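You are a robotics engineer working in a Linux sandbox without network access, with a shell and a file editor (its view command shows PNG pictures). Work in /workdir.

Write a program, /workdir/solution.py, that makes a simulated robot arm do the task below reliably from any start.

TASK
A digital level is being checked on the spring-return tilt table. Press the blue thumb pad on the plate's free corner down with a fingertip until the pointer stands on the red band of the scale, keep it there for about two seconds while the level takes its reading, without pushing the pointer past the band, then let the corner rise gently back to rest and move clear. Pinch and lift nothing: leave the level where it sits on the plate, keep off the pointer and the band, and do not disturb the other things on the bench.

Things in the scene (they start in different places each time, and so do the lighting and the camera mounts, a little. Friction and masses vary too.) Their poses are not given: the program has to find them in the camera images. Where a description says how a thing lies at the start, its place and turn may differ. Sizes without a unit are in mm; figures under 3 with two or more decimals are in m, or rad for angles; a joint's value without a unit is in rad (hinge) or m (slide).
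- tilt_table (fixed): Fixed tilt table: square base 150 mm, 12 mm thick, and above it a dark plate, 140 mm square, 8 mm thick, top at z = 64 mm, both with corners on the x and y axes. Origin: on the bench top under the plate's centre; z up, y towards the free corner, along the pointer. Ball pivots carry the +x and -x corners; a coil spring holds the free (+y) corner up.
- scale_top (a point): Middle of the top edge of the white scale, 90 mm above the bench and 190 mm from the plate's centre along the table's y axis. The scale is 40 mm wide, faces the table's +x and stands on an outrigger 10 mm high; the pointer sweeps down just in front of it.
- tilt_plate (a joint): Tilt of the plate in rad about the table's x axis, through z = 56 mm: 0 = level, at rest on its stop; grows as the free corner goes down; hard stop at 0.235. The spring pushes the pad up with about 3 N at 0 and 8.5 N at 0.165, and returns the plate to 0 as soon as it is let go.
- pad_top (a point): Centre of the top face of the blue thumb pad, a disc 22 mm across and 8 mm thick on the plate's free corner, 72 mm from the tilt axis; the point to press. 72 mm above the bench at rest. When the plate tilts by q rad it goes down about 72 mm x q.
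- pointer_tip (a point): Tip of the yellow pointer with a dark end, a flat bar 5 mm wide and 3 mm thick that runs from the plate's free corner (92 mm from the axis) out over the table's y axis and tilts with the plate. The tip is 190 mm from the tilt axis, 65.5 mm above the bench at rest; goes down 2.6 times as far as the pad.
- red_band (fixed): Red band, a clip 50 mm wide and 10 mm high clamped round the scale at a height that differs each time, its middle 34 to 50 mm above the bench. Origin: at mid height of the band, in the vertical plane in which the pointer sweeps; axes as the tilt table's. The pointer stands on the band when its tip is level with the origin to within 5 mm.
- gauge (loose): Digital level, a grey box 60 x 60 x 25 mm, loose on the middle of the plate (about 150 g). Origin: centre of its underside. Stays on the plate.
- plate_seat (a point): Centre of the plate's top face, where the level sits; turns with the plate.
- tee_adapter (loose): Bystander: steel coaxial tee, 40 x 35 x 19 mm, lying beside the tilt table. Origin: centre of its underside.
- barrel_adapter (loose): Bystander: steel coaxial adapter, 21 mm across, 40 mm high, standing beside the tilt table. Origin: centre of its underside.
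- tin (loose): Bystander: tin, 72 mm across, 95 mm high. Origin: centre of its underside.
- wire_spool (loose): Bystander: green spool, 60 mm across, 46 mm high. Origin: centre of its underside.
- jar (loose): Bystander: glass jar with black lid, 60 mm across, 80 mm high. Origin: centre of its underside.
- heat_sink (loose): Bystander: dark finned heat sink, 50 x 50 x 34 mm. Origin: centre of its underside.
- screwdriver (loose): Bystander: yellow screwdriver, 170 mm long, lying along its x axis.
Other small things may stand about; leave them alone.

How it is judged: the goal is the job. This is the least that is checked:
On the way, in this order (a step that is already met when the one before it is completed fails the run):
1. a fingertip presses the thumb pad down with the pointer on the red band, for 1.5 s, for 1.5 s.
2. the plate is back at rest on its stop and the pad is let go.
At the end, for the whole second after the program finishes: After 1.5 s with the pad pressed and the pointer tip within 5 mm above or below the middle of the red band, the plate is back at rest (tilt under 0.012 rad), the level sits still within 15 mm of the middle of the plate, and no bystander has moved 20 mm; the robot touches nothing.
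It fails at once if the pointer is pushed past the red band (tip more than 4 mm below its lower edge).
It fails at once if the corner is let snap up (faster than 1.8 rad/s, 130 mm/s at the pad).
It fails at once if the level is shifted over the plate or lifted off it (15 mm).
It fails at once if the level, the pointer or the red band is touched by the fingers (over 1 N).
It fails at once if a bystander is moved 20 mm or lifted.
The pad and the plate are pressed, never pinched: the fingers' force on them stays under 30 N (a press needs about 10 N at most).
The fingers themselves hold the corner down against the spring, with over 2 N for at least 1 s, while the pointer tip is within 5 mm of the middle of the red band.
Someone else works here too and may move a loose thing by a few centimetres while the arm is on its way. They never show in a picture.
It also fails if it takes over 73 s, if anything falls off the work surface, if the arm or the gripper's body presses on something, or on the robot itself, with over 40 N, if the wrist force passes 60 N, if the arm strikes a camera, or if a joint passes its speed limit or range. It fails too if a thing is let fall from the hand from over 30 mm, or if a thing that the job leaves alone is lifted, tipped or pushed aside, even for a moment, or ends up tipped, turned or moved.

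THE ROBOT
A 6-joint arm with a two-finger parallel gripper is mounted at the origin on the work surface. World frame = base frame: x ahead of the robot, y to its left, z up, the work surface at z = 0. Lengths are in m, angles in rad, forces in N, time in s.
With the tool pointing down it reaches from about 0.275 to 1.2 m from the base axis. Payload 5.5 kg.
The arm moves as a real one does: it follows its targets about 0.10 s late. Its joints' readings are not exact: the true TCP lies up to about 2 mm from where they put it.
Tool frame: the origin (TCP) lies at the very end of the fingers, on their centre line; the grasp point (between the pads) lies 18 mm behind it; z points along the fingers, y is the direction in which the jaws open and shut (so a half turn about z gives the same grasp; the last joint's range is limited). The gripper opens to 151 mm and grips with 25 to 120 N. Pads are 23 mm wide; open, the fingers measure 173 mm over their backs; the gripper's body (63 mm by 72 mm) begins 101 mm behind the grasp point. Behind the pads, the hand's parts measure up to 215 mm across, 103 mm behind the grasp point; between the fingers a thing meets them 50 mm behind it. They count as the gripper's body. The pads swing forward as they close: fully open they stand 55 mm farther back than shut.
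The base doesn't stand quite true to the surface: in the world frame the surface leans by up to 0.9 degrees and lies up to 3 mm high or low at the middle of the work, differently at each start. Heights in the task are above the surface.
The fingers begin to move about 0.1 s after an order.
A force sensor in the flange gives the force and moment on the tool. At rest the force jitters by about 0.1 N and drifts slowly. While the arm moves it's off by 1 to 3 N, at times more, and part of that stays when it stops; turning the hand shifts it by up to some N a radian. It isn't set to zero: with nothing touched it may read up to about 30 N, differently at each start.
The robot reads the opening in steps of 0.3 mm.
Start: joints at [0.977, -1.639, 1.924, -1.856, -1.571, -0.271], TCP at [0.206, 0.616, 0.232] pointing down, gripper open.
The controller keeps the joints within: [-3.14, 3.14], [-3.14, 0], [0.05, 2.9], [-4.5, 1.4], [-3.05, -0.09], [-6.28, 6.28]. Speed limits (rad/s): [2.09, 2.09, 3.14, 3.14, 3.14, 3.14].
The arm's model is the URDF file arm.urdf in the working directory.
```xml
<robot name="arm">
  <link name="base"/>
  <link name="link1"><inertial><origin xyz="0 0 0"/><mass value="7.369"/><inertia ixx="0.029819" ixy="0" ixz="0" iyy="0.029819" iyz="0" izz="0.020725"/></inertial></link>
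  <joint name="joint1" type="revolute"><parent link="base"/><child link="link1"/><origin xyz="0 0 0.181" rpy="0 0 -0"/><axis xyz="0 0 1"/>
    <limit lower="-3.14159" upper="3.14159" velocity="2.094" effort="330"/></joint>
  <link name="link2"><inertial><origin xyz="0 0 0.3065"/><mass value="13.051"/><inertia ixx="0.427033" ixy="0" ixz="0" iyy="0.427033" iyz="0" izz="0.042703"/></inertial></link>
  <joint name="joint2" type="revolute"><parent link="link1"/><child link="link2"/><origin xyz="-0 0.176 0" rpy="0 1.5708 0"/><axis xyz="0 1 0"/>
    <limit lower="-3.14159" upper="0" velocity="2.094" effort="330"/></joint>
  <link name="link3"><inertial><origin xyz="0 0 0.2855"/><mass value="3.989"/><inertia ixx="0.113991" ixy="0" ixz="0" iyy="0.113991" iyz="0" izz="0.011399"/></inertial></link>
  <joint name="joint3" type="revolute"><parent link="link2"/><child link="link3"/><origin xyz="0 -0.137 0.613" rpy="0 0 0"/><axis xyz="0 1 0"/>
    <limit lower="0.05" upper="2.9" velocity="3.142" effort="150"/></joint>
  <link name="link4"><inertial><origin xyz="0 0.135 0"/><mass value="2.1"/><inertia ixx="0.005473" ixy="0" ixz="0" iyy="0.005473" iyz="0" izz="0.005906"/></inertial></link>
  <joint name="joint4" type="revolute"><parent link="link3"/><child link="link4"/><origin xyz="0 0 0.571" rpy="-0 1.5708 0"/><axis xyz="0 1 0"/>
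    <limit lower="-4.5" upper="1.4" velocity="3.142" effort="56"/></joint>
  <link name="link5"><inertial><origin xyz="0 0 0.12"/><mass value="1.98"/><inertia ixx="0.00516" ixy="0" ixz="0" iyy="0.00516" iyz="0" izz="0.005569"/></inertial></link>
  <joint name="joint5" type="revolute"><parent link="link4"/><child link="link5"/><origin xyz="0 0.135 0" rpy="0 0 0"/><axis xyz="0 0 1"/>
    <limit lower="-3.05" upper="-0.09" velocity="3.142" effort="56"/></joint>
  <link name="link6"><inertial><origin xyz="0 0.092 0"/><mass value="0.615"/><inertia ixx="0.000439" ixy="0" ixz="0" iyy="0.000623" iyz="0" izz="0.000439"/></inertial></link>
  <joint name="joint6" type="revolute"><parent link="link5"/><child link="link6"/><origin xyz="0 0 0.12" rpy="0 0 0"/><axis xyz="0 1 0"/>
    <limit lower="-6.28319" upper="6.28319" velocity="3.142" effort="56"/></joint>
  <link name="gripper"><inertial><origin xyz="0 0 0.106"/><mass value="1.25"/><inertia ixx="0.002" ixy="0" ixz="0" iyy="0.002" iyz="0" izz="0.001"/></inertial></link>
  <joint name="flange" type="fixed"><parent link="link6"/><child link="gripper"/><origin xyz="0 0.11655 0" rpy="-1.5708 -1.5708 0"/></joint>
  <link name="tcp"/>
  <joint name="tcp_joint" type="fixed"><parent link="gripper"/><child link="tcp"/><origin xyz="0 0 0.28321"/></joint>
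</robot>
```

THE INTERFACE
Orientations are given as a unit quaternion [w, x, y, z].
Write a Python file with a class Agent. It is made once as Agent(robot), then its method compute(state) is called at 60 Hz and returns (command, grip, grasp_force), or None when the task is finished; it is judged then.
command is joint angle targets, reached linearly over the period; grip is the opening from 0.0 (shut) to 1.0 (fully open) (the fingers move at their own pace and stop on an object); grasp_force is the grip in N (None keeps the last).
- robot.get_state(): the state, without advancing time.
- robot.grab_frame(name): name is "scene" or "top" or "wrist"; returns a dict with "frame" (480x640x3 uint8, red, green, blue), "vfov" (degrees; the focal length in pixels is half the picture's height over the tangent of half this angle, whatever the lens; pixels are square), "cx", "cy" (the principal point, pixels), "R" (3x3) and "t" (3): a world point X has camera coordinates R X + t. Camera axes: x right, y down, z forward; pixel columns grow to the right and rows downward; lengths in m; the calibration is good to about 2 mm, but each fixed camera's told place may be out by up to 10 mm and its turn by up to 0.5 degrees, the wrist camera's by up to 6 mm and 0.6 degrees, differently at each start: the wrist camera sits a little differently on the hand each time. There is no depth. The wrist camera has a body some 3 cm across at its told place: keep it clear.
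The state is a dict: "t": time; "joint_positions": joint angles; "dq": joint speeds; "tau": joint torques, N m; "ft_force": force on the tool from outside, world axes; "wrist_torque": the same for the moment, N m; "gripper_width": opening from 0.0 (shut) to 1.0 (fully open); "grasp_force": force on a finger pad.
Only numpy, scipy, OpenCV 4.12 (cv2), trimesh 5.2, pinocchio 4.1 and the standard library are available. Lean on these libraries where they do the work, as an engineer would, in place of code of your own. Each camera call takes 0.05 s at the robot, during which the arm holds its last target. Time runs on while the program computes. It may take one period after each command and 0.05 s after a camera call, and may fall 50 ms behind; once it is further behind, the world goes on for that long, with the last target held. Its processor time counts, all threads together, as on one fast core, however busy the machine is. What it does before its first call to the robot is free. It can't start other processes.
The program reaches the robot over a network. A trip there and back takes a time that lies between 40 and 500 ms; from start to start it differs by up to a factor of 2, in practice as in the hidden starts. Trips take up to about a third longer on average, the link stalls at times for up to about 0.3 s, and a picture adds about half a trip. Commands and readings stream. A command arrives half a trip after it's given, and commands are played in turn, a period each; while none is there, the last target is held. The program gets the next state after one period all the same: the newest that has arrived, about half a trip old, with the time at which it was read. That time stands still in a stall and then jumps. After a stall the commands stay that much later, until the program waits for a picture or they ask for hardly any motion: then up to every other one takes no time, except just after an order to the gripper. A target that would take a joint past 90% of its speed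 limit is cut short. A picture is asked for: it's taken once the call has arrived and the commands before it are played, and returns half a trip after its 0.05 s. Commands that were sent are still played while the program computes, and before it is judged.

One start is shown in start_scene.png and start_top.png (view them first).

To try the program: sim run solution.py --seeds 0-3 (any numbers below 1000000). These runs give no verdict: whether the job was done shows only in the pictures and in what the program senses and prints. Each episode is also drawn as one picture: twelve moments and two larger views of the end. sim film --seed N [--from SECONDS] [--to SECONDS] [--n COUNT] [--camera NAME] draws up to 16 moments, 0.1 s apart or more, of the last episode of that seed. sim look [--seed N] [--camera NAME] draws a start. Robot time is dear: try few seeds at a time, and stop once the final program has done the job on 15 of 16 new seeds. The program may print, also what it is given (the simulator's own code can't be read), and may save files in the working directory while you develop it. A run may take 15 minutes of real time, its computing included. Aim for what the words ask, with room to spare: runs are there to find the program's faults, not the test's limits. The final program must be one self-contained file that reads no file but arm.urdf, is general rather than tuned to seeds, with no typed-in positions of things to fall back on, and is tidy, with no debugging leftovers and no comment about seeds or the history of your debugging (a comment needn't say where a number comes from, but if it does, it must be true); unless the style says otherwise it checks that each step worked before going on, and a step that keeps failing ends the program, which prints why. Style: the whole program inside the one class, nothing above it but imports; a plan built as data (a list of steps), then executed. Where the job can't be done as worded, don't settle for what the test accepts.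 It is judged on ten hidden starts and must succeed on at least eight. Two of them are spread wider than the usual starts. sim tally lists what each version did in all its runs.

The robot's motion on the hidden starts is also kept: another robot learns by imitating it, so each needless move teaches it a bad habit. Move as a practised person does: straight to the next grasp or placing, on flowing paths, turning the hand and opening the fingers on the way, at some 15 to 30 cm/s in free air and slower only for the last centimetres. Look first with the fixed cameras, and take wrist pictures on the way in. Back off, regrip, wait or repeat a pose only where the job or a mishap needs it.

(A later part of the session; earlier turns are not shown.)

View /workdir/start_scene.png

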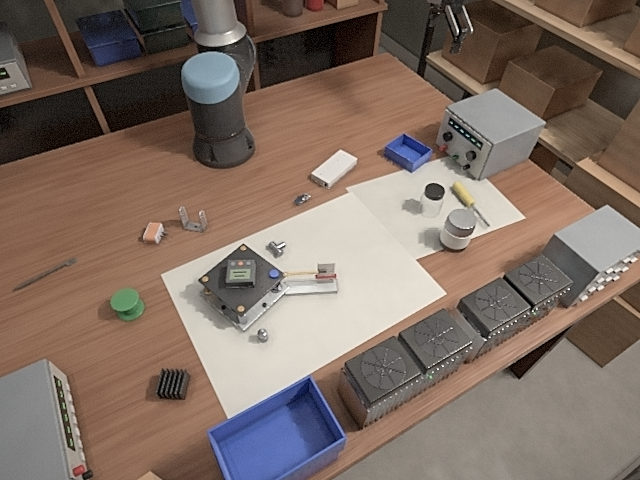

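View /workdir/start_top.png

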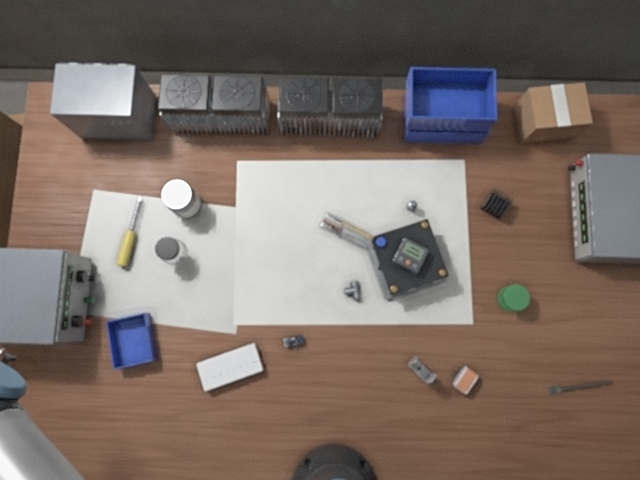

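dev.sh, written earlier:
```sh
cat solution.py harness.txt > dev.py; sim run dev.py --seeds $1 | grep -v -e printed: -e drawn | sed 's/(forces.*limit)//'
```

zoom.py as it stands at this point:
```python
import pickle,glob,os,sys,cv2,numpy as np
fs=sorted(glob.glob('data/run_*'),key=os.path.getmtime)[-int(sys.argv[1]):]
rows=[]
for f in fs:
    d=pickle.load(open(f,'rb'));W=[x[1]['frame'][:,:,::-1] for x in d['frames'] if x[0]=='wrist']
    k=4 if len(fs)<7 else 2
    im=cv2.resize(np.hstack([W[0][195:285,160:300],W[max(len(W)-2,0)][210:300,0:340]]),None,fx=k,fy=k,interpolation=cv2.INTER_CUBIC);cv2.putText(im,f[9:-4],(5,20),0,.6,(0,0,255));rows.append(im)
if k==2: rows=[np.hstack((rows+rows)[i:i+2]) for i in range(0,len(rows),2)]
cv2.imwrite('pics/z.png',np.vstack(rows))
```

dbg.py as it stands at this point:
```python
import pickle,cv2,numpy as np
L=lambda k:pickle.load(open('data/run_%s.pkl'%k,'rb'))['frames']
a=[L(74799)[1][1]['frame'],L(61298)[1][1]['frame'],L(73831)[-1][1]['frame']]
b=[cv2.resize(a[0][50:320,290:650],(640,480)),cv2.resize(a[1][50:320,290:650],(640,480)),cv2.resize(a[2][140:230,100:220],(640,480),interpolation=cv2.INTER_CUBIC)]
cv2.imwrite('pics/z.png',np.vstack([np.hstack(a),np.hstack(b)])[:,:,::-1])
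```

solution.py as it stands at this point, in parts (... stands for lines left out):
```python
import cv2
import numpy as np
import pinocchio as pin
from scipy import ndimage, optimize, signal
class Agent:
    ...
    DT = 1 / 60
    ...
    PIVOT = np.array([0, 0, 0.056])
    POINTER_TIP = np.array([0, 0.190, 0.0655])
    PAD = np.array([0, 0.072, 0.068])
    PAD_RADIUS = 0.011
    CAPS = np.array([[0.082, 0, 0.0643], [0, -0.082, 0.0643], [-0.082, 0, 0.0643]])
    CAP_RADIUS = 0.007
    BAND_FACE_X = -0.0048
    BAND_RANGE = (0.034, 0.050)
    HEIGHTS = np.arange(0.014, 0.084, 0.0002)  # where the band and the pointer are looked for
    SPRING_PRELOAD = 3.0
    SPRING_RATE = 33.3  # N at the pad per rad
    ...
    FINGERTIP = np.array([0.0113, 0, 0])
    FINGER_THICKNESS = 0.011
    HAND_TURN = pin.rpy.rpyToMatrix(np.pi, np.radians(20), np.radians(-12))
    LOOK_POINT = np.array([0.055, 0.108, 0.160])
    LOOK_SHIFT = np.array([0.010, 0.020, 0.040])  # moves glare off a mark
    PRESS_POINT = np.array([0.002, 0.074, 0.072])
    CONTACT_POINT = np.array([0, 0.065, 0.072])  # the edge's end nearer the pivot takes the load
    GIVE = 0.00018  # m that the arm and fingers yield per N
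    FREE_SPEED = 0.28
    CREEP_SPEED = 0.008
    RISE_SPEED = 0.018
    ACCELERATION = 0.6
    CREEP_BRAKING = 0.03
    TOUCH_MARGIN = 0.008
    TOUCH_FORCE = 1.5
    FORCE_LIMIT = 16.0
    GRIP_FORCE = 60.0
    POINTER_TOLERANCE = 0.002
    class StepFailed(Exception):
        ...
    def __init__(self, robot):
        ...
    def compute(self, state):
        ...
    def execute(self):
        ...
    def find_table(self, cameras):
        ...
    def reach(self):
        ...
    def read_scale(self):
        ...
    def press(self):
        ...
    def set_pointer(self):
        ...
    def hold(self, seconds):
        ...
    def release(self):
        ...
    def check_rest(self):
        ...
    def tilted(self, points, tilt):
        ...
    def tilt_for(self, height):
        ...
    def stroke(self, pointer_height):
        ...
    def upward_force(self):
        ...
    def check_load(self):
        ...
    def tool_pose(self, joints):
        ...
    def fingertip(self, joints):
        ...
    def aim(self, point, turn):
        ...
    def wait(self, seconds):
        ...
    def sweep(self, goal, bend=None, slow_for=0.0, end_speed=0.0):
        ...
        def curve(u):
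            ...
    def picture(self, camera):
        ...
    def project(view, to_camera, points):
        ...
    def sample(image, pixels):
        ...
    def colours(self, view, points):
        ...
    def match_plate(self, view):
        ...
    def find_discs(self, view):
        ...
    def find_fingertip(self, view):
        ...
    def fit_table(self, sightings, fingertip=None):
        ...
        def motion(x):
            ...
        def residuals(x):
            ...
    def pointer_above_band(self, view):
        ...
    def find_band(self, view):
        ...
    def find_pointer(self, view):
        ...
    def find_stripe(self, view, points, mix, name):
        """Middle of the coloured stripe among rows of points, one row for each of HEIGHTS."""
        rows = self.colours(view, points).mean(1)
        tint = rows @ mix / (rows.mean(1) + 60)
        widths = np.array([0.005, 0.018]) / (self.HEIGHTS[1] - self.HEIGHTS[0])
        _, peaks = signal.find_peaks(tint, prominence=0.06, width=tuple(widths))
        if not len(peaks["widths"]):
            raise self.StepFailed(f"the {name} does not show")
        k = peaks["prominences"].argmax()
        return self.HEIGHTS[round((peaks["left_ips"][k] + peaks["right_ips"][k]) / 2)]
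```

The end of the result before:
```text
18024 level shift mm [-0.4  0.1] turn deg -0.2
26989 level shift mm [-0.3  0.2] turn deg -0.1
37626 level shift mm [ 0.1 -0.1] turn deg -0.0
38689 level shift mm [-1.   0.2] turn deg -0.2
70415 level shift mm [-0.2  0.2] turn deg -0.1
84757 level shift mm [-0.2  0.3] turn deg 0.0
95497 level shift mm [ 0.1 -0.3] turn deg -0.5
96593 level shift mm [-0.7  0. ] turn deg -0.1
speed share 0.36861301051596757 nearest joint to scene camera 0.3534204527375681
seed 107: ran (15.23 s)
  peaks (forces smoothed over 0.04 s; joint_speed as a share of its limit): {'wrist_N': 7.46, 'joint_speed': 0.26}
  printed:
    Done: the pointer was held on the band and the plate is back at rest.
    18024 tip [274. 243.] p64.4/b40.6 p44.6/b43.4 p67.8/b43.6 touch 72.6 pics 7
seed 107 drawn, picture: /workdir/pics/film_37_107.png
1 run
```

```bash
cd /workdir; sim run solution.py --seeds 2000-2015 | grep -v -e printed: -e drawn | sed 's/(forces.*limit)//'; python3 - <<'E'
import glob,cv2,numpy as np
ims=[cv2.resize(cv2.imread(f)[675:,:600],(480,360)) for f in sorted(glob.glob('pics/film_*_20??.png'))];print(len(ims))
ims+=[ims[0]*0]*(-len(ims)%4)
cv2.imwrite('pics/f.png',np.vstack([np.hstack(ims[i:i+4]) for i in range(0,len(ims),4)]))
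E
sim tally; sed -n 1,225p solution.py
```

View /workdir/pics/f.png

```text
seed 2000: ran (13.32 s)
  peaks : {'wrist_N': 6.06, 'joint_speed': 0.24}
    Stopped, could not check that the plate is at rest: the pointer does not show
seed 2001: ran (12.63 s)
  peaks : {'wrist_N': 6.58, 'joint_speed': 0.24}
    Done: the pointer was held on the band and the plate is back at rest.
seed 2002: ran (12.8 s)
  peaks : {'wrist_N': 7.72, 'joint_speed': 0.28}
    Done: the pointer was held on the band and the plate is back at rest.
seed 2003: ran (13.47 s)
  peaks : {'wrist_N': 8.36, 'joint_speed': 0.23}
    Done: the pointer was held on the band and the plate is back at rest.
seed 2004: ran (14.61 s)
  peaks : {'wrist_N': 7.46, 'joint_speed': 0.26}
    Stopped, could not check that the plate is at rest: the pointer stands 68.1 mm high
seed 2005: ran (13.66 s)
  peaks : {'wrist_N': 8.08, 'joint_speed': 0.24}
    Done: the pointer was held on the band and the plate is back at rest.
seed 2006: ran (14.01 s)
  peaks : {'wrist_N': 8.57, 'joint_speed': 0.25}
    Done: the pointer was held on the band and the plate is back at rest.
seed 2007: ran (13.28 s)
  peaks : {'wrist_N': 7.19, 'joint_speed': 0.26}
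    Done: the pointer was held on the band and the plate is back at rest.
seed 2008: ran (14.71 s)
  peaks : {'wrist_N': 7.43, 'joint_speed': 0.28}
    Done: the pointer was held on the band and the plate is back at rest.
seed 2009: ran (12.12 s)
  peaks : {'wrist_N': 7.52, 'joint_speed': 0.29}
    Done: the pointer was held on the band and the plate is back at rest.
seed 2010: ran (13.46 s)
  peaks : {'wrist_N': 6.89, 'joint_speed': 0.26}
    Done: the pointer was held on the band and the plate is back at rest.
seed 2011: ran (13.38 s)
  peaks : {'wrist_N': 7.21, 'joint_speed': 0.26}
    Done: the pointer was held on the band and the plate is back at rest.
seed 2012: ran (14.05 s)
  peaks : {'wrist_N': 7.88, 'joint_speed': 0.28}
    Done: the pointer was held on the band and the plate is back at rest.
seed 2013: ran (13.38 s)
  peaks : {'wrist_N': 7.71, 'joint_speed': 0.26}
    Done: the pointer was held on the band and the plate is back at rest.
seed 2014: ran (13.11 s)
  peaks : {'wrist_N': 7.18, 'joint_speed': 0.26}
    Done: the pointer was held on the band and the plate is back at rest.
seed 2015: ran (12.72 s)
  peaks : {'wrist_N': 7.74, 'joint_speed': 0.23}
    Done: the pointer was held on the band and the plate is back at rest.
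16 run
16
version 1, probe.py: 8 runs, on seeds 0-7; peak wrist force 0 N, highest fall 0 mm, largest shift of a thing to be left alone 0 mm
version 2, survey.py: 3 runs, on seeds 0-2; peak wrist force 1 N, highest fall 0 mm, largest shift of a thing to be left alone 0 mm
version 3, dev.py: 3 runs, on seeds 0-2; peak wrist force 8 N, highest fall 0 mm, largest shift of a thing to be left alone 0 mm
version 4, dev.py: 6 runs, on seeds 3-8; peak wrist force 9 N, highest fall 0 mm, largest shift of a thing to be left alone 0 mm
version 5, dev.py: 8 runs, on seeds 5-12; peak wrist force 9 N, highest fall 0 mm, largest shift of a thing to be left alone 0 mm
version 6, dev.py: 8 runs, on seeds 100-107; peak wrist force 8 N, highest fall 0 mm, largest shift of a thing to be left alone 0 mm
version 7, dev.py: 1 runs, on seeds 107; peak wrist force 8 N, highest fall 0 mm, largest shift of a thing to be left alone 0 mm
version 8, solution.py as it stands: 16 runs, on seeds 2000-2015; peak wrist force 9 N, highest fall 0 mm, largest shift of a thing to be left alone 0 mm
import cv2
import numpy as np
import pinocchio as pin
from scipy import ndimage, optimize, signal


class Agent:
    """Presses the tilt table's pad until the pointer is on the red band, holds, and lets go.

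    A fixed camera finds the table. One wrist picture on the way in refines its pose and reads
    the band's height. The pad is found by touch and pressed by the depth that this height asks
    for, and a second picture compares the pointer with the band. The hand leans, so that its
    camera sees the face of the scale and the fingertips' lower edge does the pressing.
    """

    DT = 1 / 60

    # The tilt table, in its own frame.
    PIVOT = np.array([0, 0, 0.056])
    POINTER_TIP = np.array([0, 0.190, 0.0655])
    PAD = np.array([0, 0.072, 0.068])
    PAD_RADIUS = 0.011
    CAPS = np.array([[0.082, 0, 0.0643], [0, -0.082, 0.0643], [-0.082, 0, 0.0643]])
    CAP_RADIUS = 0.007
    BAND_FACE_X = -0.0048
    BAND_RANGE = (0.034, 0.050)
    HEIGHTS = np.arange(0.014, 0.084, 0.0002)  # where the band and the pointer are looked for
    SPRING_PRELOAD = 3.0
    SPRING_RATE = 33.3  # N at the pad per rad

    # The hand: the middle of the shut fingertips' pressing edge in the tool frame, and the
    # hand's turn and places in the table's frame.
    FINGERTIP = np.array([0.0113, 0, 0])
    FINGER_THICKNESS = 0.011
    HAND_TURN = pin.rpy.rpyToMatrix(np.pi, np.radians(20), np.radians(-12))
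    LOOK_POINT = np.array([0.055, 0.108, 0.160])
    LOOK_SHIFT = np.array([0.010, 0.020, 0.040])  # moves glare off a mark
    PRESS_POINT = np.array([0.002, 0.074, 0.072])
    CONTACT_POINT = np.array([0, 0.065, 0.072])  # the edge's end nearer the pivot takes the load
    GIVE = 0.00018  # m that the arm and fingers yield per N

    FREE_SPEED = 0.28
    CREEP_SPEED = 0.008
    RISE_SPEED = 0.018
    ACCELERATION = 0.6
    CREEP_BRAKING = 0.03
    TOUCH_MARGIN = 0.008
    TOUCH_FORCE = 1.5
    FORCE_LIMIT = 16.0
    GRIP_FORCE = 60.0
    POINTER_TOLERANCE = 0.002

    class StepFailed(Exception):
        """A step did not achieve what it is for."""

    def __init__(self, robot):
        self.robot = robot
        self.model = pin.buildModelFromUrdf("arm.urdf")
        self.data = self.model.createData()
        self.tcp = self.model.getFrameId("tcp")
        bar = np.array([(0, y, self.POINTER_TIP[2]) for y in np.linspace(0.135, 0.168, 40)])
        self.pointer_fan = np.array([self.tilted(bar, self.tilt_for(z)) for z in self.HEIGHTS])
        self.state = None
        self.joints = None      # last commanded joint angles
        self.grip = 1.0
        self.sightings = []     # per camera: (view, table points, their pixels, pixel noise)
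        self.table = None       # table frame in the world
        self.mount_error = pin.SE3.Identity()
        self.looked = False
        self.band_height = None
        self.touch = None       # fingertip in the table's frame on meeting the pad
        self.free_force = None  # upward force reading just before that
        self.held_since = None
        self.at_pad = False

        # (what it does, step, arguments, tries)
        self.plan = [
            ("find the tilt table", self.find_table, {"cameras": ("top", "scene")}, 2),
            ("reach towards the pad", self.reach, {}, 1),
            ("read the band's height", self.read_scale, {}, 3),
            ("press the pad", self.press, {}, 1),
            ("set the pointer on the band", self.set_pointer, {}, 7),
            ("hold for the reading", self.hold, {"seconds": 2.0}, 1),
            ("let the corner rise and move clear", self.release, {}, 1),
            ("check that the plate is at rest", self.check_rest, {}, 3),
        ]
        self.commands = self.execute()

    def compute(self, state):
        self.state = state
        if self.joints is None:
            self.joints = np.array(state["joint_positions"])
        command = next(self.commands, None)
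        return None if command is None else (command, self.grip, self.GRIP_FORCE)

    def execute(self):
        """Runs the plan. Steps that take time yield one joint target per period."""
        for name, step, arguments, tries in self.plan:
            for _ in range(tries):
                try:
                    yield from step(**arguments) or ()
                    break
                except self.StepFailed as failure:
                    reason = str(failure)
            else:
                print(f"Stopped, could not {name}: {reason}")
                if self.at_pad:
                    yield from self.release()
                return
        print("Done: the pointer was held on the band and the plate is back at rest.")

    # ---- Steps ----

    def find_table(self, cameras):
        for camera in cameras:
            view = self.picture(camera)
            try:
                self.table = self.match_plate(view)
                self.sightings = [(view, *self.find_discs(view))]
            except self.StepFailed:
                continue
            self.fit_table(self.sightings)
            return
        raise self.StepFailed("no fixed camera shows it")

    def reach(self):
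        """Stays high over the bench, shutting the fingers, and dips towards the pad."""
        self.grip = 0.0
        start = self.fingertip(self.joints)
        bend = 0.2 * start + 0.8 * self.LOOK_POINT
        bend[2] = start[2]
        yield from self.sweep(self.LOOK_POINT, bend)
        yield from self.wait(0.1)

    def read_scale(self):
        """Refines the table's pose and reads the band. A further try looks from another spot."""
        if self.looked:
            yield from self.sweep(self.fingertip(self.joints) + self.LOOK_SHIFT)
            yield from self.wait(0.1)
        self.looked = True
        self.mount_error = pin.SE3.Identity()
        view = self.picture("wrist")
        self.table = self.match_plate(view)
        points, pixels, noise = self.find_discs(view)
        sightings = self.sightings + [(view, points, pixels, noise)]
        self.mount_error = self.fit_table(sightings, self.find_fingertip(view))
        view["pose"] = self.mount_error * view["pose"]
        height = self.POINTER_TIP[2] - self.pointer_above_band(view)
        self.band_height = np.clip(height, *self.BAND_RANGE)
        if abs(height - self.band_height) > 0.003:
            raise self.StepFailed(f"a band {height * 1000:.0f} mm high is not plausible")

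    def press(self):
        """Comes down on the pad and on to the band's depth in one stroke.

        The target is never more than that depth below the last height reported free of contact,
        so late readings cannot carry the pointer past the band.
        """
        stroke = self.stroke(self.band_height)
        above = self.PRESS_POINT + [0, 0, self.TOUCH_MARGIN]
        yield from self.sweep(above, above + [0, 0, 0.035], end_speed=self.CREEP_SPEED)
        self.at_pad = True
        self.touch = above.copy()
        height = above[2]
        readings = []  # (height, force) while not touching
        touching = False
        while True:
            reached, force = self.fingertip(self.state["joint_positions"])[2], self.upward_force()
            earlier = [f for z, f in readings if z > reached + 0.0007]
            if not touching:
                self.free_force = np.median(earlier[-10:]) if earlier else force
            touching = force - self.free_force > self.TOUCH_FORCE
            if not touching and reached < above[2] - 0.0005:
                readings.append((reached, force))
                self.touch[2] = reached
            if self.touch[2] < self.PRESS_POINT[2] - self.TOUCH_MARGIN:
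                raise self.StepFailed("no pad was felt where it was seen")
            if force - self.free_force > self.FORCE_LIMIT:
                raise self.StepFailed("the fingertip met something that does not yield")
            left = height - (self.touch[2] + stroke[2])
            if touching and left < 1e-5:
                break
            speed = min(self.CREEP_SPEED, np.sqrt(2 * self.CREEP_BRAKING * max(left, 0)))
            height -= speed * self.DT
            share = np.clip((height - self.PRESS_POINT[2]) / stroke[2], 0, 1)
            yield self.aim(np.r_[(above + share * stroke)[:2], height], self.HAND_TURN)
        yield from self.wait(0.12)

    def set_pointer(self):
        """Compares the pointer with the band and corrects the depth if they differ."""
        view = self.picture("wrist")
        yield self.joints
        self.held_since = self.state["t"]
        error = self.pointer_above_band(view)
        if abs(error) > self.POINTER_TOLERANCE:
            change = self.stroke(self.band_height) - self.stroke(self.band_height + error)
            change *= min(1, 0.0025 / abs(change[2]))
            yield from self.sweep(self.fingertip(self.joints) + change, slow_for=np.inf)
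            yield from self.wait(0.15)
            raise self.StepFailed(f"the pointer is {error * 1000:+.1f} mm off the band's middle")

    def hold(self, seconds):
        while self.state["t"] < self.held_since + seconds:
            self.check_load()
            yield self.joints

    def release(self):
        """Rises slowly until the plate is on its stop, then on upwards without a pause."""
        start = self.fingertip(self.joints)
        depth = max(self.touch[2] - start[2], 0)
        bend = np.r_[self.touch[:2], start[2] + depth + 0.005]
        yield from self.sweep(bend + [0, 0, 0.075], bend, slow_for=depth + 0.002)
        self.at_pad = False

    def check_rest(self):
        yield from self.wait(0.1)
        height = self.band_height + self.pointer_above_band(self.picture("wrist"))
        if abs(height - self.POINTER_TIP[2]) > self.POINTER_TOLERANCE:
            raise self.StepFailed(f"the pointer stands {height * 1000:.1f} mm high")

    # ---- The plate and its spring ----

    def tilted(self, points, tilt):
        return (points - self.PIVOT) @ pin.rpy.rpyToMatrix(tilt, 0, 0) + self.PIVOT
```

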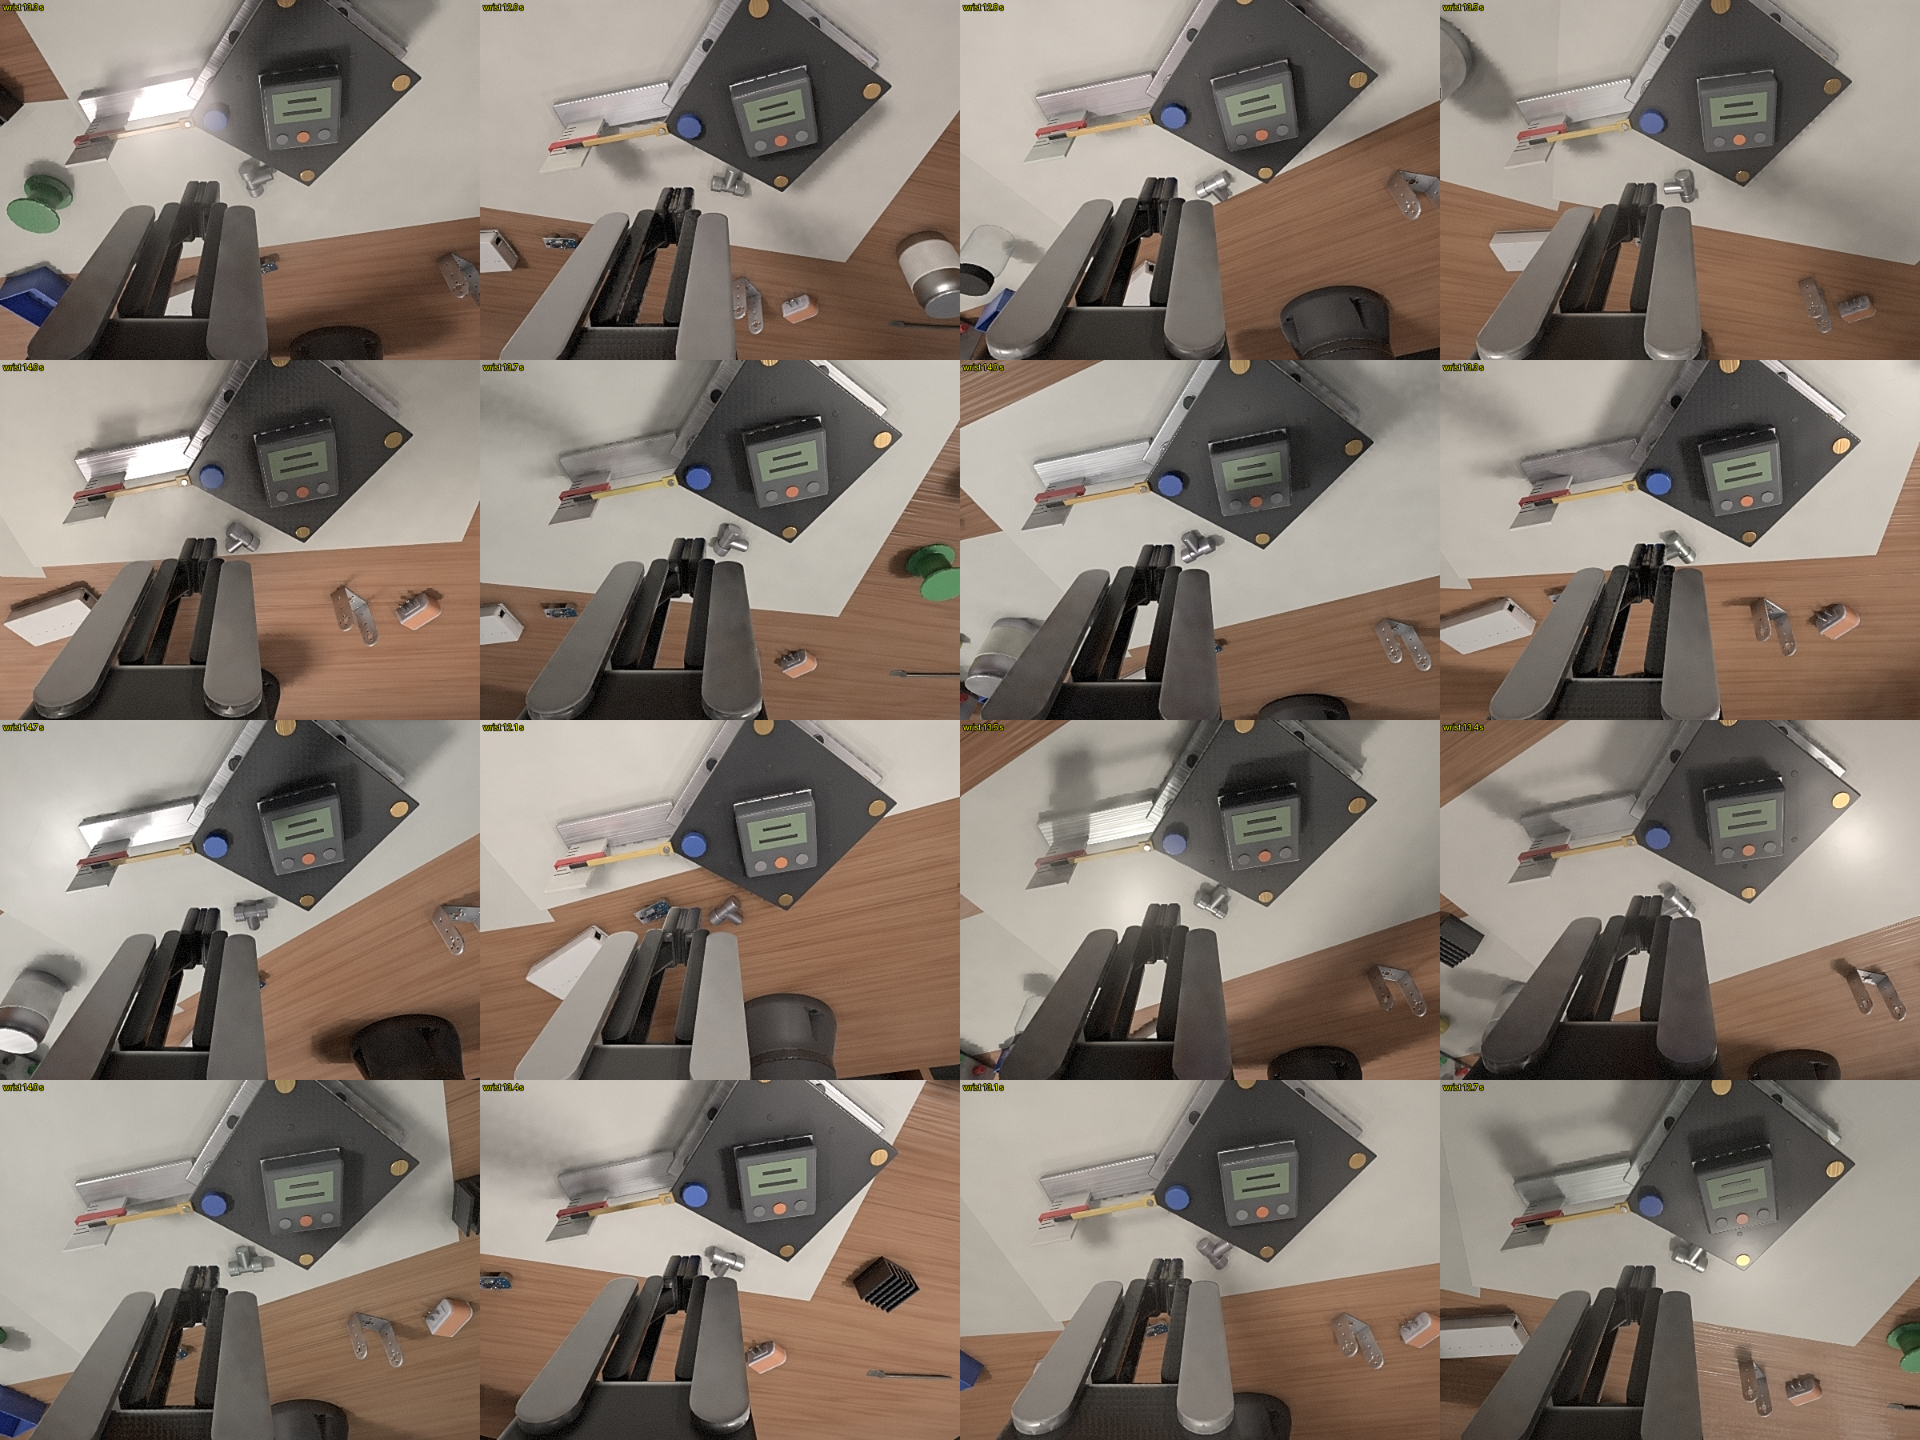

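```bash
cd /workdir; sh dev.sh 2000; sh dev.sh 2004; cp data/old/run_* data/; cat > prof.py <<'E'
import pickle,glob,numpy as np,pinocchio as pin,cv2,old
from scipy import signal
from solution import Agent
class R:
    def grab_frame(s,n): return s.f
r=R();T=[]
for f in sorted(glob.glob('data/run_*')):
    d=pickle.load(open(f,'rb'))
    if d['band'] is None: continue
    a=Agent(r);a.table=pin.SE3(d['table']);a.mount_error=pin.SE3(d['mount']);o=old.Agent(r);o.table=a.table;print(f[9:-4],end=' ');row=[]
    for x in(d['frames'][1],d['frames'][2],d['frames'][-1]):
        r.f=x[1];v=a.picture('wrist');rows=a.colours(v,a.pointer_fan).mean(1);t=rows@(0,1,-1)/(rows.mean(1)+60)
        _,p=signal.find_peaks(t,prominence=.01,width=1);k=p['prominences'].argmax()
        try: dk=o.find_pointer(v)*1e3
        except Exception: dk=0
        print('y%.1f w%4.1f pr%.2f dk%.1f b%.1f'%(14+(p['left_ips'][k]+p['right_ips'][k])*.1,p['widths'][k]*.2,p['prominences'][k],dk,a.find_band(v)*1e3),end=' | ')
        y,z=np.meshgrid(np.linspace(.1,.22,210),np.linspace(.085,.02,114));row.append(a.colours(v,np.dstack([y*0,y,z]))[:,:,::-1])
    print();im=np.hstack(row).astype(np.uint8);cv2.putText(im,f[9:-4],(2,12),0,.45,(0,0,255));T.append(im)
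T+=[T[0]*0]*(len(T)%2)
cv2.imwrite('pics/z.png',np.vstack([np.hstack(T[i:i+2]) for i in range(0,len(T),2)]))
E
python3 prof.py
```

View /workdir/pics/z.png

```text
seed 2000: ran (13.32 s)
  peaks : {'wrist_N': 6.06, 'joint_speed': 0.24}
    Stopped, could not check that the plate is at rest: the pointer does not show
    88646 tip [269. 245.] p63.0/b47.6 p48.4/b48.0 touch 71.5 pics 6
1 run
seed 2004: ran (14.61 s)
  peaks : {'wrist_N': 7.46, 'joint_speed': 0.26}
    Stopped, could not check that the plate is at rest: the pointer stands 68.1 mm high
    76528 tip [265. 240.] p61.2/b43.4 p47.6/b44.4 p44.6/b44.0 p65.2/b44.8 p65.0/b44.6 p65.0/b44.6 touch 73.5 pics 7
1 run
18024 y51.0 w27.2 pr0.06 dk55.2 b30.8 | y66.2 w10.8 pr0.16 dk66.5 b41.8 | y67.8 w14.0 pr0.18 dk68.0 b43.6 | 
21666 y64.0 w10.8 pr0.17 dk64.5 b47.0 | y49.1 w10.0 pr0.17 dk0.0 b48.4 | y65.5 w13.2 pr0.17 dk65.8 b48.4 | 
26989 y64.0 w11.8 pr0.17 dk64.3 b45.2 | y46.1 w10.0 pr0.23 dk45.8 b45.6 | y64.7 w12.8 pr0.20 dk65.0 b46.0 | 
32539 y63.6 w11.2 pr0.20 dk64.0 b33.8 | y34.7 w 9.6 pr0.22 dk34.8 b33.6 | y64.6 w13.2 pr0.20 dk64.8 b35.0 | 
37626 y64.2 w11.4 pr0.11 dk64.7 b38.0 | y37.9 w10.3 pr0.08 dk38.2 b37.4 | y63.9 w14.1 pr0.09 dk64.8 b38.2 | 
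38689 y65.1 w12.1 pr0.22 dk65.5 b48.2 | y50.5 w10.8 pr0.25 dk50.0 b50.0 | y67.5 w13.9 pr0.23 dk67.7 b50.0 | 
43026 y63.6 w11.2 pr0.19 dk64.4 b46.6 | y49.3 w10.7 pr0.18 dk49.9 b47.0 | y64.6 w14.2 pr0.15 dk65.4 b47.6 | 
46105 y63.6 w11.5 pr0.18 dk64.2 b45.6 | y46.4 w10.2 pr0.23 dk46.5 b45.6 | y64.3 w13.3 pr0.20 dk64.8 b46.6 | 
51276 y65.5 w12.2 pr0.21 dk65.6 b34.2 | y34.9 w10.5 pr0.25 dk34.6 b34.2 | y66.3 w13.8 pr0.22 dk66.3 b35.0 | 
61298 y63.7 w11.4 pr0.22 dk64.2 b39.8 | y40.3 w10.0 pr0.25 dk40.2 b39.8 | y64.1 w13.5 pr0.23 dk64.4 b40.2 | 
64937 y63.0 w 8.9 pr0.15 dk64.9 b45.0 | y48.4 w10.3 pr0.23 dk48.8 b45.8 | y65.0 w14.0 pr0.19 dk65.9 b46.4 | 
70415 y64.4 w11.3 pr0.21 dk64.9 b48.0 | y48.3 w 9.9 pr0.23 dk48.6 b47.4 | y65.2 w13.6 pr0.23 dk65.4 b48.8 | 
73831 y64.3 w11.6 pr0.18 dk64.8 b40.4 | y40.5 w10.5 pr0.18 dk41.2 b39.4 | y63.8 w14.6 pr0.14 dk53.5 b40.4 | 
74799 y65.0 w11.9 pr0.16 dk65.3 b45.0 | y46.9 w10.3 pr0.21 dk47.0 b45.8 | y65.9 w13.8 pr0.19 dk66.4 b46.0 | 
75273 y64.7 w 9.7 pr0.16 dk65.9 b44.4 | y48.0 w10.3 pr0.21 dk48.3 b45.6 | y65.8 w13.8 pr0.15 dk66.9 b45.6 | 
76528 y61.2 w 5.1 pr0.11 dk65.2 b43.4 | y47.5 w10.5 pr0.19 dk47.9 b44.4 | y65.1 w14.3 pr0.12 dk66.3 b44.6 | 
82900 y65.3 w11.3 pr0.20 dk65.6 b42.0 | y41.2 w10.2 pr0.23 dk41.3 b41.2 | y65.6 w13.0 pr0.21 dk66.5 b42.4 | 
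83166 y64.4 w10.6 pr0.18 dk64.8 b36.8 | y40.6 w 9.9 pr0.18 dk40.8 b37.0 | y64.9 w13.4 pr0.18 dk65.2 b37.6 | 
84757 y64.5 w11.0 pr0.22 dk65.1 b47.2 | y47.0 w10.0 pr0.25 dk47.2 b47.0 | y65.1 w13.2 pr0.23 dk65.7 b47.6 | 
88646 y63.0 w11.7 pr0.07 dk0.0 b47.6 | y48.4 w10.2 pr0.11 dk48.7 b48.0 | y64.1 w15.0 pr0.03 dk64.5 b48.4 | 
95497 y65.2 w11.0 pr0.15 dk0.0 b38.8 | y38.9 w 9.3 pr0.11 dk0.0 b39.4 | y65.2 w13.5 pr0.16 dk0.0 b39.6 | 
95509 y65.2 w11.5 pr0.22 dk65.3 b45.0 | y45.9 w10.1 pr0.25 dk45.9 b44.4 | y65.1 w13.7 pr0.23 dk65.5 b45.2 | 
96593 y63.3 w11.4 pr0.09 dk63.9 b45.2 | y46.7 w 9.8 pr0.17 dk46.8 b46.2 | y64.9 w13.4 pr0.14 dk65.4 b46.8 |
```

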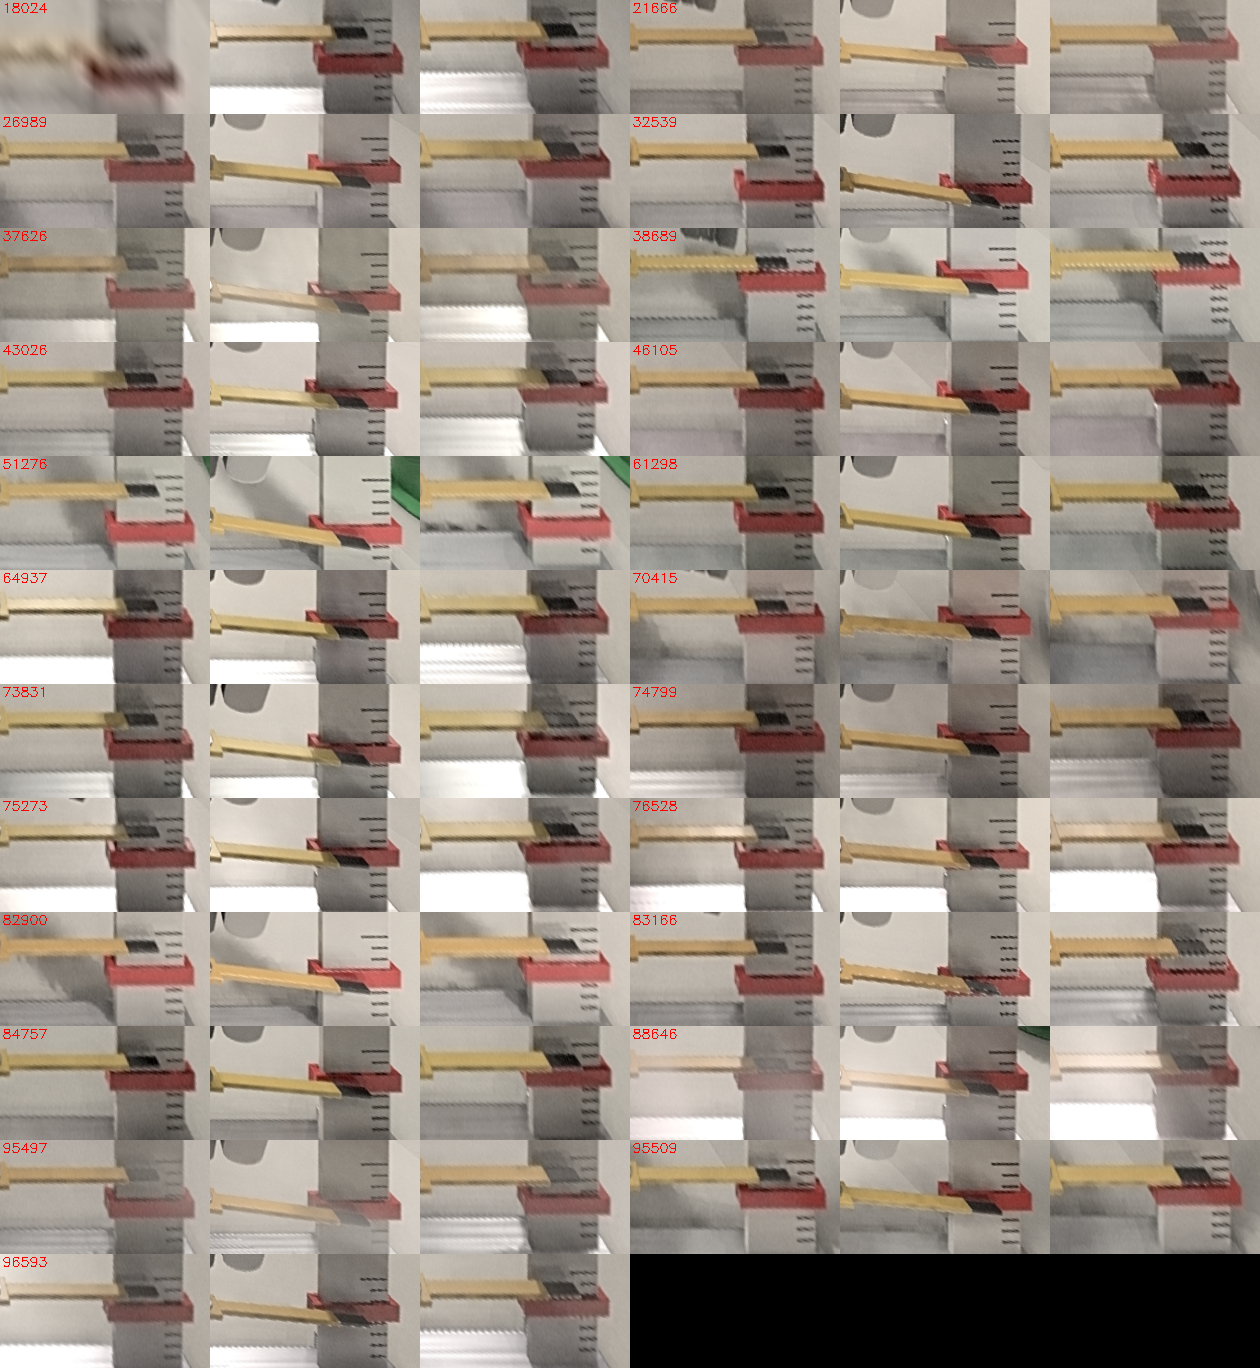

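```bash
cd /workdir; python3 - <<'E'
s=open('solution.py').read()
def rep(a,b):
    global s
    assert s.count(a)==1,a
    s=s.replace(a,b)
rep("height = self.POINTER_TIP[2] - self.pointer_above_band(view)","height = self.find_band(view)")
rep("self.band_height) > 0.003","self.band_height) > 0.004")
rep("GIVE = 0.00018","GIVE = 0.00014")
rep("prominence=0.06, width=tuple(widths))","prominence=0.025, width=tuple(widths), rel_height=0.65)")
rep("np.array([0.005, 0.018])","np.array([0.007, 0.020])")
rep("    POINTER_TOLERANCE = 0.002\n","    POINTER_TOLERANCE = 0.002\n    REST_TOLERANCE = 0.004\n")
rep("if abs(height - self.POINTER_TIP[2]) > self.POINTER_TOLERANCE:","if height < self.POINTER_TIP[2] - self.REST_TOLERANCE:")
open('solution.py','w').write(s)
E
sed -i 's/prominence=.01,width=1)/prominence=.01,width=1,rel_height=.65)/' prof.py; python3 prof.py | tail -n +2
```

```text
21666 y64.1 w12.5 pr0.17 dk64.5 b46.8 | y49.1 w11.3 pr0.17 dk0.0 b48.6 | y65.6 w15.1 pr0.17 dk65.8 b48.4 | 
26989 y64.1 w13.5 pr0.17 dk64.3 b45.2 | y46.2 w11.2 pr0.23 dk45.8 b45.6 | y64.6 w14.8 pr0.20 dk65.0 b46.2 | 
32539 y63.7 w12.8 pr0.20 dk64.0 b33.6 | y34.8 w10.8 pr0.22 dk34.8 b33.4 | y64.8 w14.9 pr0.20 dk64.8 b34.8 | 
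37626 y64.4 w13.1 pr0.11 dk64.7 b38.0 | y37.9 w11.6 pr0.08 dk38.2 b37.4 | y64.1 w16.1 pr0.09 dk64.8 b38.2 | 
38689 y64.9 w14.5 pr0.22 dk65.5 b48.0 | y50.3 w12.7 pr0.25 dk50.0 b50.0 | y67.1 w17.1 pr0.23 dk67.7 b49.8 | 
43026 y63.7 w13.0 pr0.19 dk64.4 b46.4 | y49.4 w12.1 pr0.18 dk49.9 b47.0 | y64.7 w16.1 pr0.15 dk65.4 b47.4 | 
46105 y63.8 w13.3 pr0.18 dk64.2 b45.6 | y46.5 w11.7 pr0.23 dk46.5 b45.4 | y64.4 w15.2 pr0.20 dk64.8 b46.4 | 
51276 y65.3 w14.8 pr0.21 dk65.6 b34.0 | y34.5 w12.6 pr0.25 dk34.6 b34.0 | y65.8 w17.1 pr0.22 dk66.3 b34.8 | 
61298 y63.8 w13.1 pr0.22 dk64.2 b39.6 | y40.4 w11.4 pr0.25 dk40.2 b39.6 | y64.2 w15.4 pr0.23 dk64.4 b40.0 | 
64937 y64.1 w12.1 pr0.15 dk64.9 b45.0 | y48.5 w11.6 pr0.23 dk48.8 b46.2 | y65.2 w15.8 pr0.19 dk65.9 b47.0 | 
70415 y64.4 w13.1 pr0.21 dk64.9 b47.8 | y48.2 w11.4 pr0.23 dk48.6 b47.4 | y65.1 w15.8 pr0.23 dk65.4 b49.0 | 
73831 y64.4 w13.2 pr0.18 dk64.8 b40.2 | y40.7 w11.9 pr0.18 dk41.2 b39.2 | y63.9 w16.4 pr0.14 dk53.5 b40.4 | 
74799 y65.2 w13.6 pr0.16 dk65.3 b45.0 | y47.0 w11.7 pr0.21 dk47.0 b45.8 | y66.1 w15.9 pr0.19 dk66.4 b46.4 | 
75273 y65.2 w11.8 pr0.16 dk65.9 b44.2 | y48.1 w11.6 pr0.21 dk48.3 b45.6 | y66.0 w15.7 pr0.15 dk66.9 b45.4 | 
76528 y63.2 w10.4 pr0.11 dk65.2 b43.4 | y47.6 w11.9 pr0.19 dk47.9 b44.2 | y65.3 w16.4 pr0.12 dk66.3 b44.4 | 
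82900 y65.0 w13.7 pr0.20 dk65.6 b42.0 | y41.0 w12.1 pr0.23 dk41.3 b41.2 | y65.1 w16.1 pr0.21 dk66.5 b42.2 | 
83166 y64.6 w12.0 pr0.18 dk64.8 b36.6 | y40.6 w11.1 pr0.18 dk40.8 b36.8 | y65.0 w15.0 pr0.18 dk65.2 b37.6 | 
84757 y64.6 w12.8 pr0.22 dk65.1 b47.2 | y47.0 w11.4 pr0.25 dk47.2 b47.0 | y65.2 w15.1 pr0.23 dk65.7 b47.4 | 
88646 y63.1 w13.1 pr0.07 dk0.0 b47.6 | y48.5 w11.6 pr0.11 dk48.7 b48.0 | y64.2 w16.4 pr0.03 dk64.5 b48.6 | 
95497 y65.3 w12.6 pr0.15 dk0.0 b38.8 | y38.9 w10.7 pr0.11 dk0.0 b39.4 | y65.2 w15.5 pr0.16 dk0.0 b39.6 | 
95509 y65.2 w13.4 pr0.22 dk65.3 b45.0 | y45.8 w11.8 pr0.25 dk45.9 b44.4 | y64.9 w16.2 pr0.23 dk65.5 b45.6 | 
96593 y63.4 w12.9 pr0.09 dk63.9 b45.0 | y46.8 w11.1 pr0.17 dk46.8 b46.2 | y65.1 w15.3 pr0.14 dk65.4 b47.0 |
```

```bash
cd /workdir; sh dev.sh 2000; sh dev.sh 2004; sim run solution.py --seeds 3000-3015 | grep -v -e printed: -e drawn | sed 's/(forces.*limit)//'; sim tally | tail -1; sim film --seed 3003 --from 6 --to 13 --n 12 --camera wrist
```

```text
seed 2000: ran (12.34 s)
  peaks : {'wrist_N': 6.35, 'joint_speed': 0.24}
    Done: the pointer was held on the band and the plate is back at rest.
    88646 tip [269. 245.] p46.8/b48.0 p64.4/b49.2 touch 71.5 pics 4
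1 run
seed 2004: ran (12.89 s)
  peaks : {'wrist_N': 7.52, 'joint_speed': 0.26}
    Done: the pointer was held on the band and the plate is back at rest.
    76528 tip [265. 240.] p44.2/b43.8 p65.4/b44.6 touch 73.5 pics 4
1 run
seed 3000: ran (13.4 s)
  peaks : {'wrist_N': 7.01, 'joint_speed': 0.27}
    Done: the pointer was held on the band and the plate is back at rest.
seed 3001: ran (13.75 s)
  peaks : {'wrist_N': 7.79, 'joint_speed': 0.25}
    Done: the pointer was held on the band and the plate is back at rest.
seed 3002: ran (12.9 s)
  peaks : {'wrist_N': 6.66, 'joint_speed': 0.26}
    Done: the pointer was held on the band and the plate is back at rest.
seed 3003: ran (12.69 s)
  peaks : {'wrist_N': 7.09, 'joint_speed': 0.25}
    Done: the pointer was held on the band and the plate is back at rest.
seed 3004: ran (12.02 s)
  peaks : {'wrist_N': 6.78, 'joint_speed': 0.24}
    Done: the pointer was held on the band and the plate is back at rest.
seed 3005: ran (11.59 s)
  peaks : {'wrist_N': 6.72, 'joint_speed': 0.25}
    Done: the pointer was held on the band and the plate is back at rest.
seed 3006: ran (12.8 s)
  peaks : {'wrist_N': 7.32, 'joint_speed': 0.25}
    Done: the pointer was held on the band and the plate is back at rest.
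seed 3007: ran (12.56 s)
  peaks : {'wrist_N': 7.89, 'joint_speed': 0.27}
    Done: the pointer was held on the band and the plate is back at rest.
seed 3008: ran (12.84 s)
  peaks : {'wrist_N': 8.01, 'joint_speed': 0.24}
    Done: the pointer was held on the band and the plate is back at rest.
seed 3009: ran (13.32 s)
  peaks : {'wrist_N': 8.69, 'joint_speed': 0.27}
    Done: the pointer was held on the band and the plate is back at rest.
seed 3010: ran (13.72 s)
  peaks : {'wrist_N': 8.39, 'joint_speed': 0.26}
    Done: the pointer was held on the band and the plate is back at rest.
seed 3011: ran (13.37 s)
  peaks : {'wrist_N': 8.84, 'joint_speed': 0.27}
    Done: the pointer was held on the band and the plate is back at rest.
seed 3012: ran (13.91 s)
  peaks : {'wrist_N': 7.88, 'joint_speed': 0.28}
    Done: the pointer was held on the band and the plate is back at rest.
seed 3013: ran (13.32 s)
  peaks : {'wrist_N': 8.37, 'joint_speed': 0.3}
    Done: the pointer was held on the band and the plate is back at rest.
seed 3014: ran (13.47 s)
  peaks : {'wrist_N': 7.27, 'joint_speed': 0.23}
    Done: the pointer was held on the band and the plate is back at rest.
seed 3015: ran (13.37 s)
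  peaks : {'wrist_N': 9.06, 'joint_speed': 0.31}
    Done: the pointer was held on the band and the plate is back at rest.
16 run
version 11, solution.py as it stands: 16 runs, on seeds 3000-3015; peak wrist force 9 N, highest fall 0 mm, largest shift of a thing to be left alone 0 mm
picture: /workdir/pics/part_0_3003.png
```

View /workdir/pics/part_0_3003.png

```bash
cd /workdir; mkdir -p scratch; for f in *.py harness.txt dev.sh data; do [ $f = solution.py ] || mv $f scratch/; done; ls; grep -nE 'print|seed|pickle|open\(' solution.py
```

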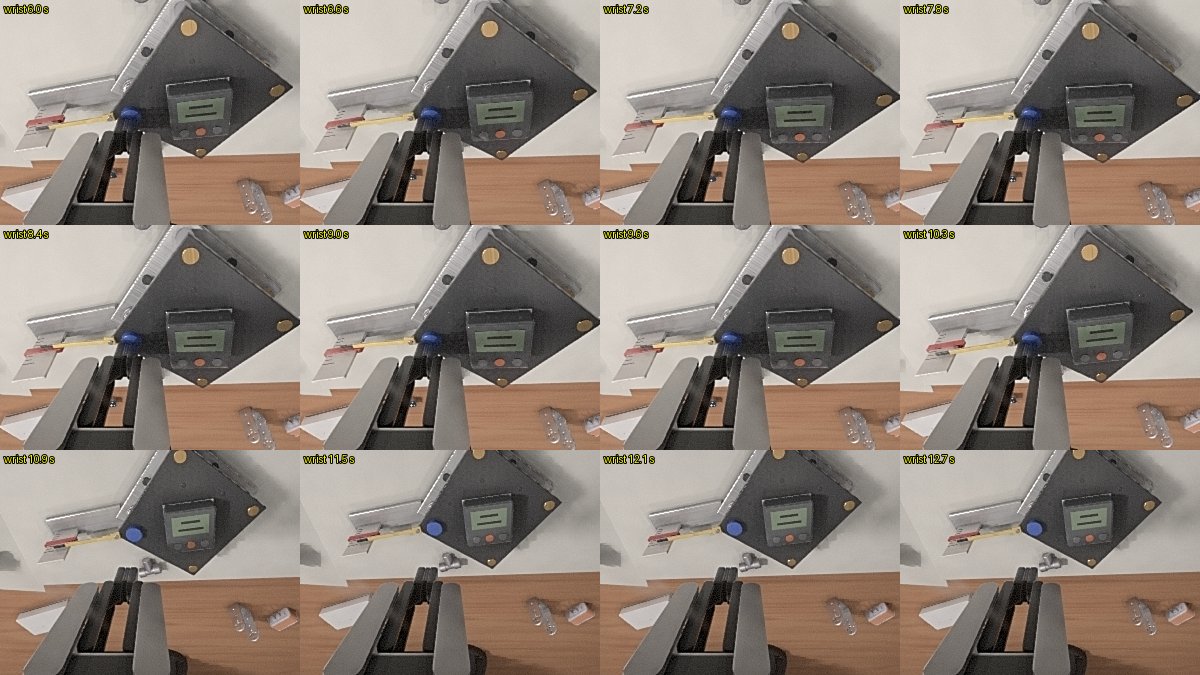

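```text
arm.urdf
pics
scratch
solution.py
start_scene.png
start_top.png
107:                print(f"Stopped, could not {name}: {reason}")
111:        print("Done: the pointer was held on the band and the plate is back at rest.")
```

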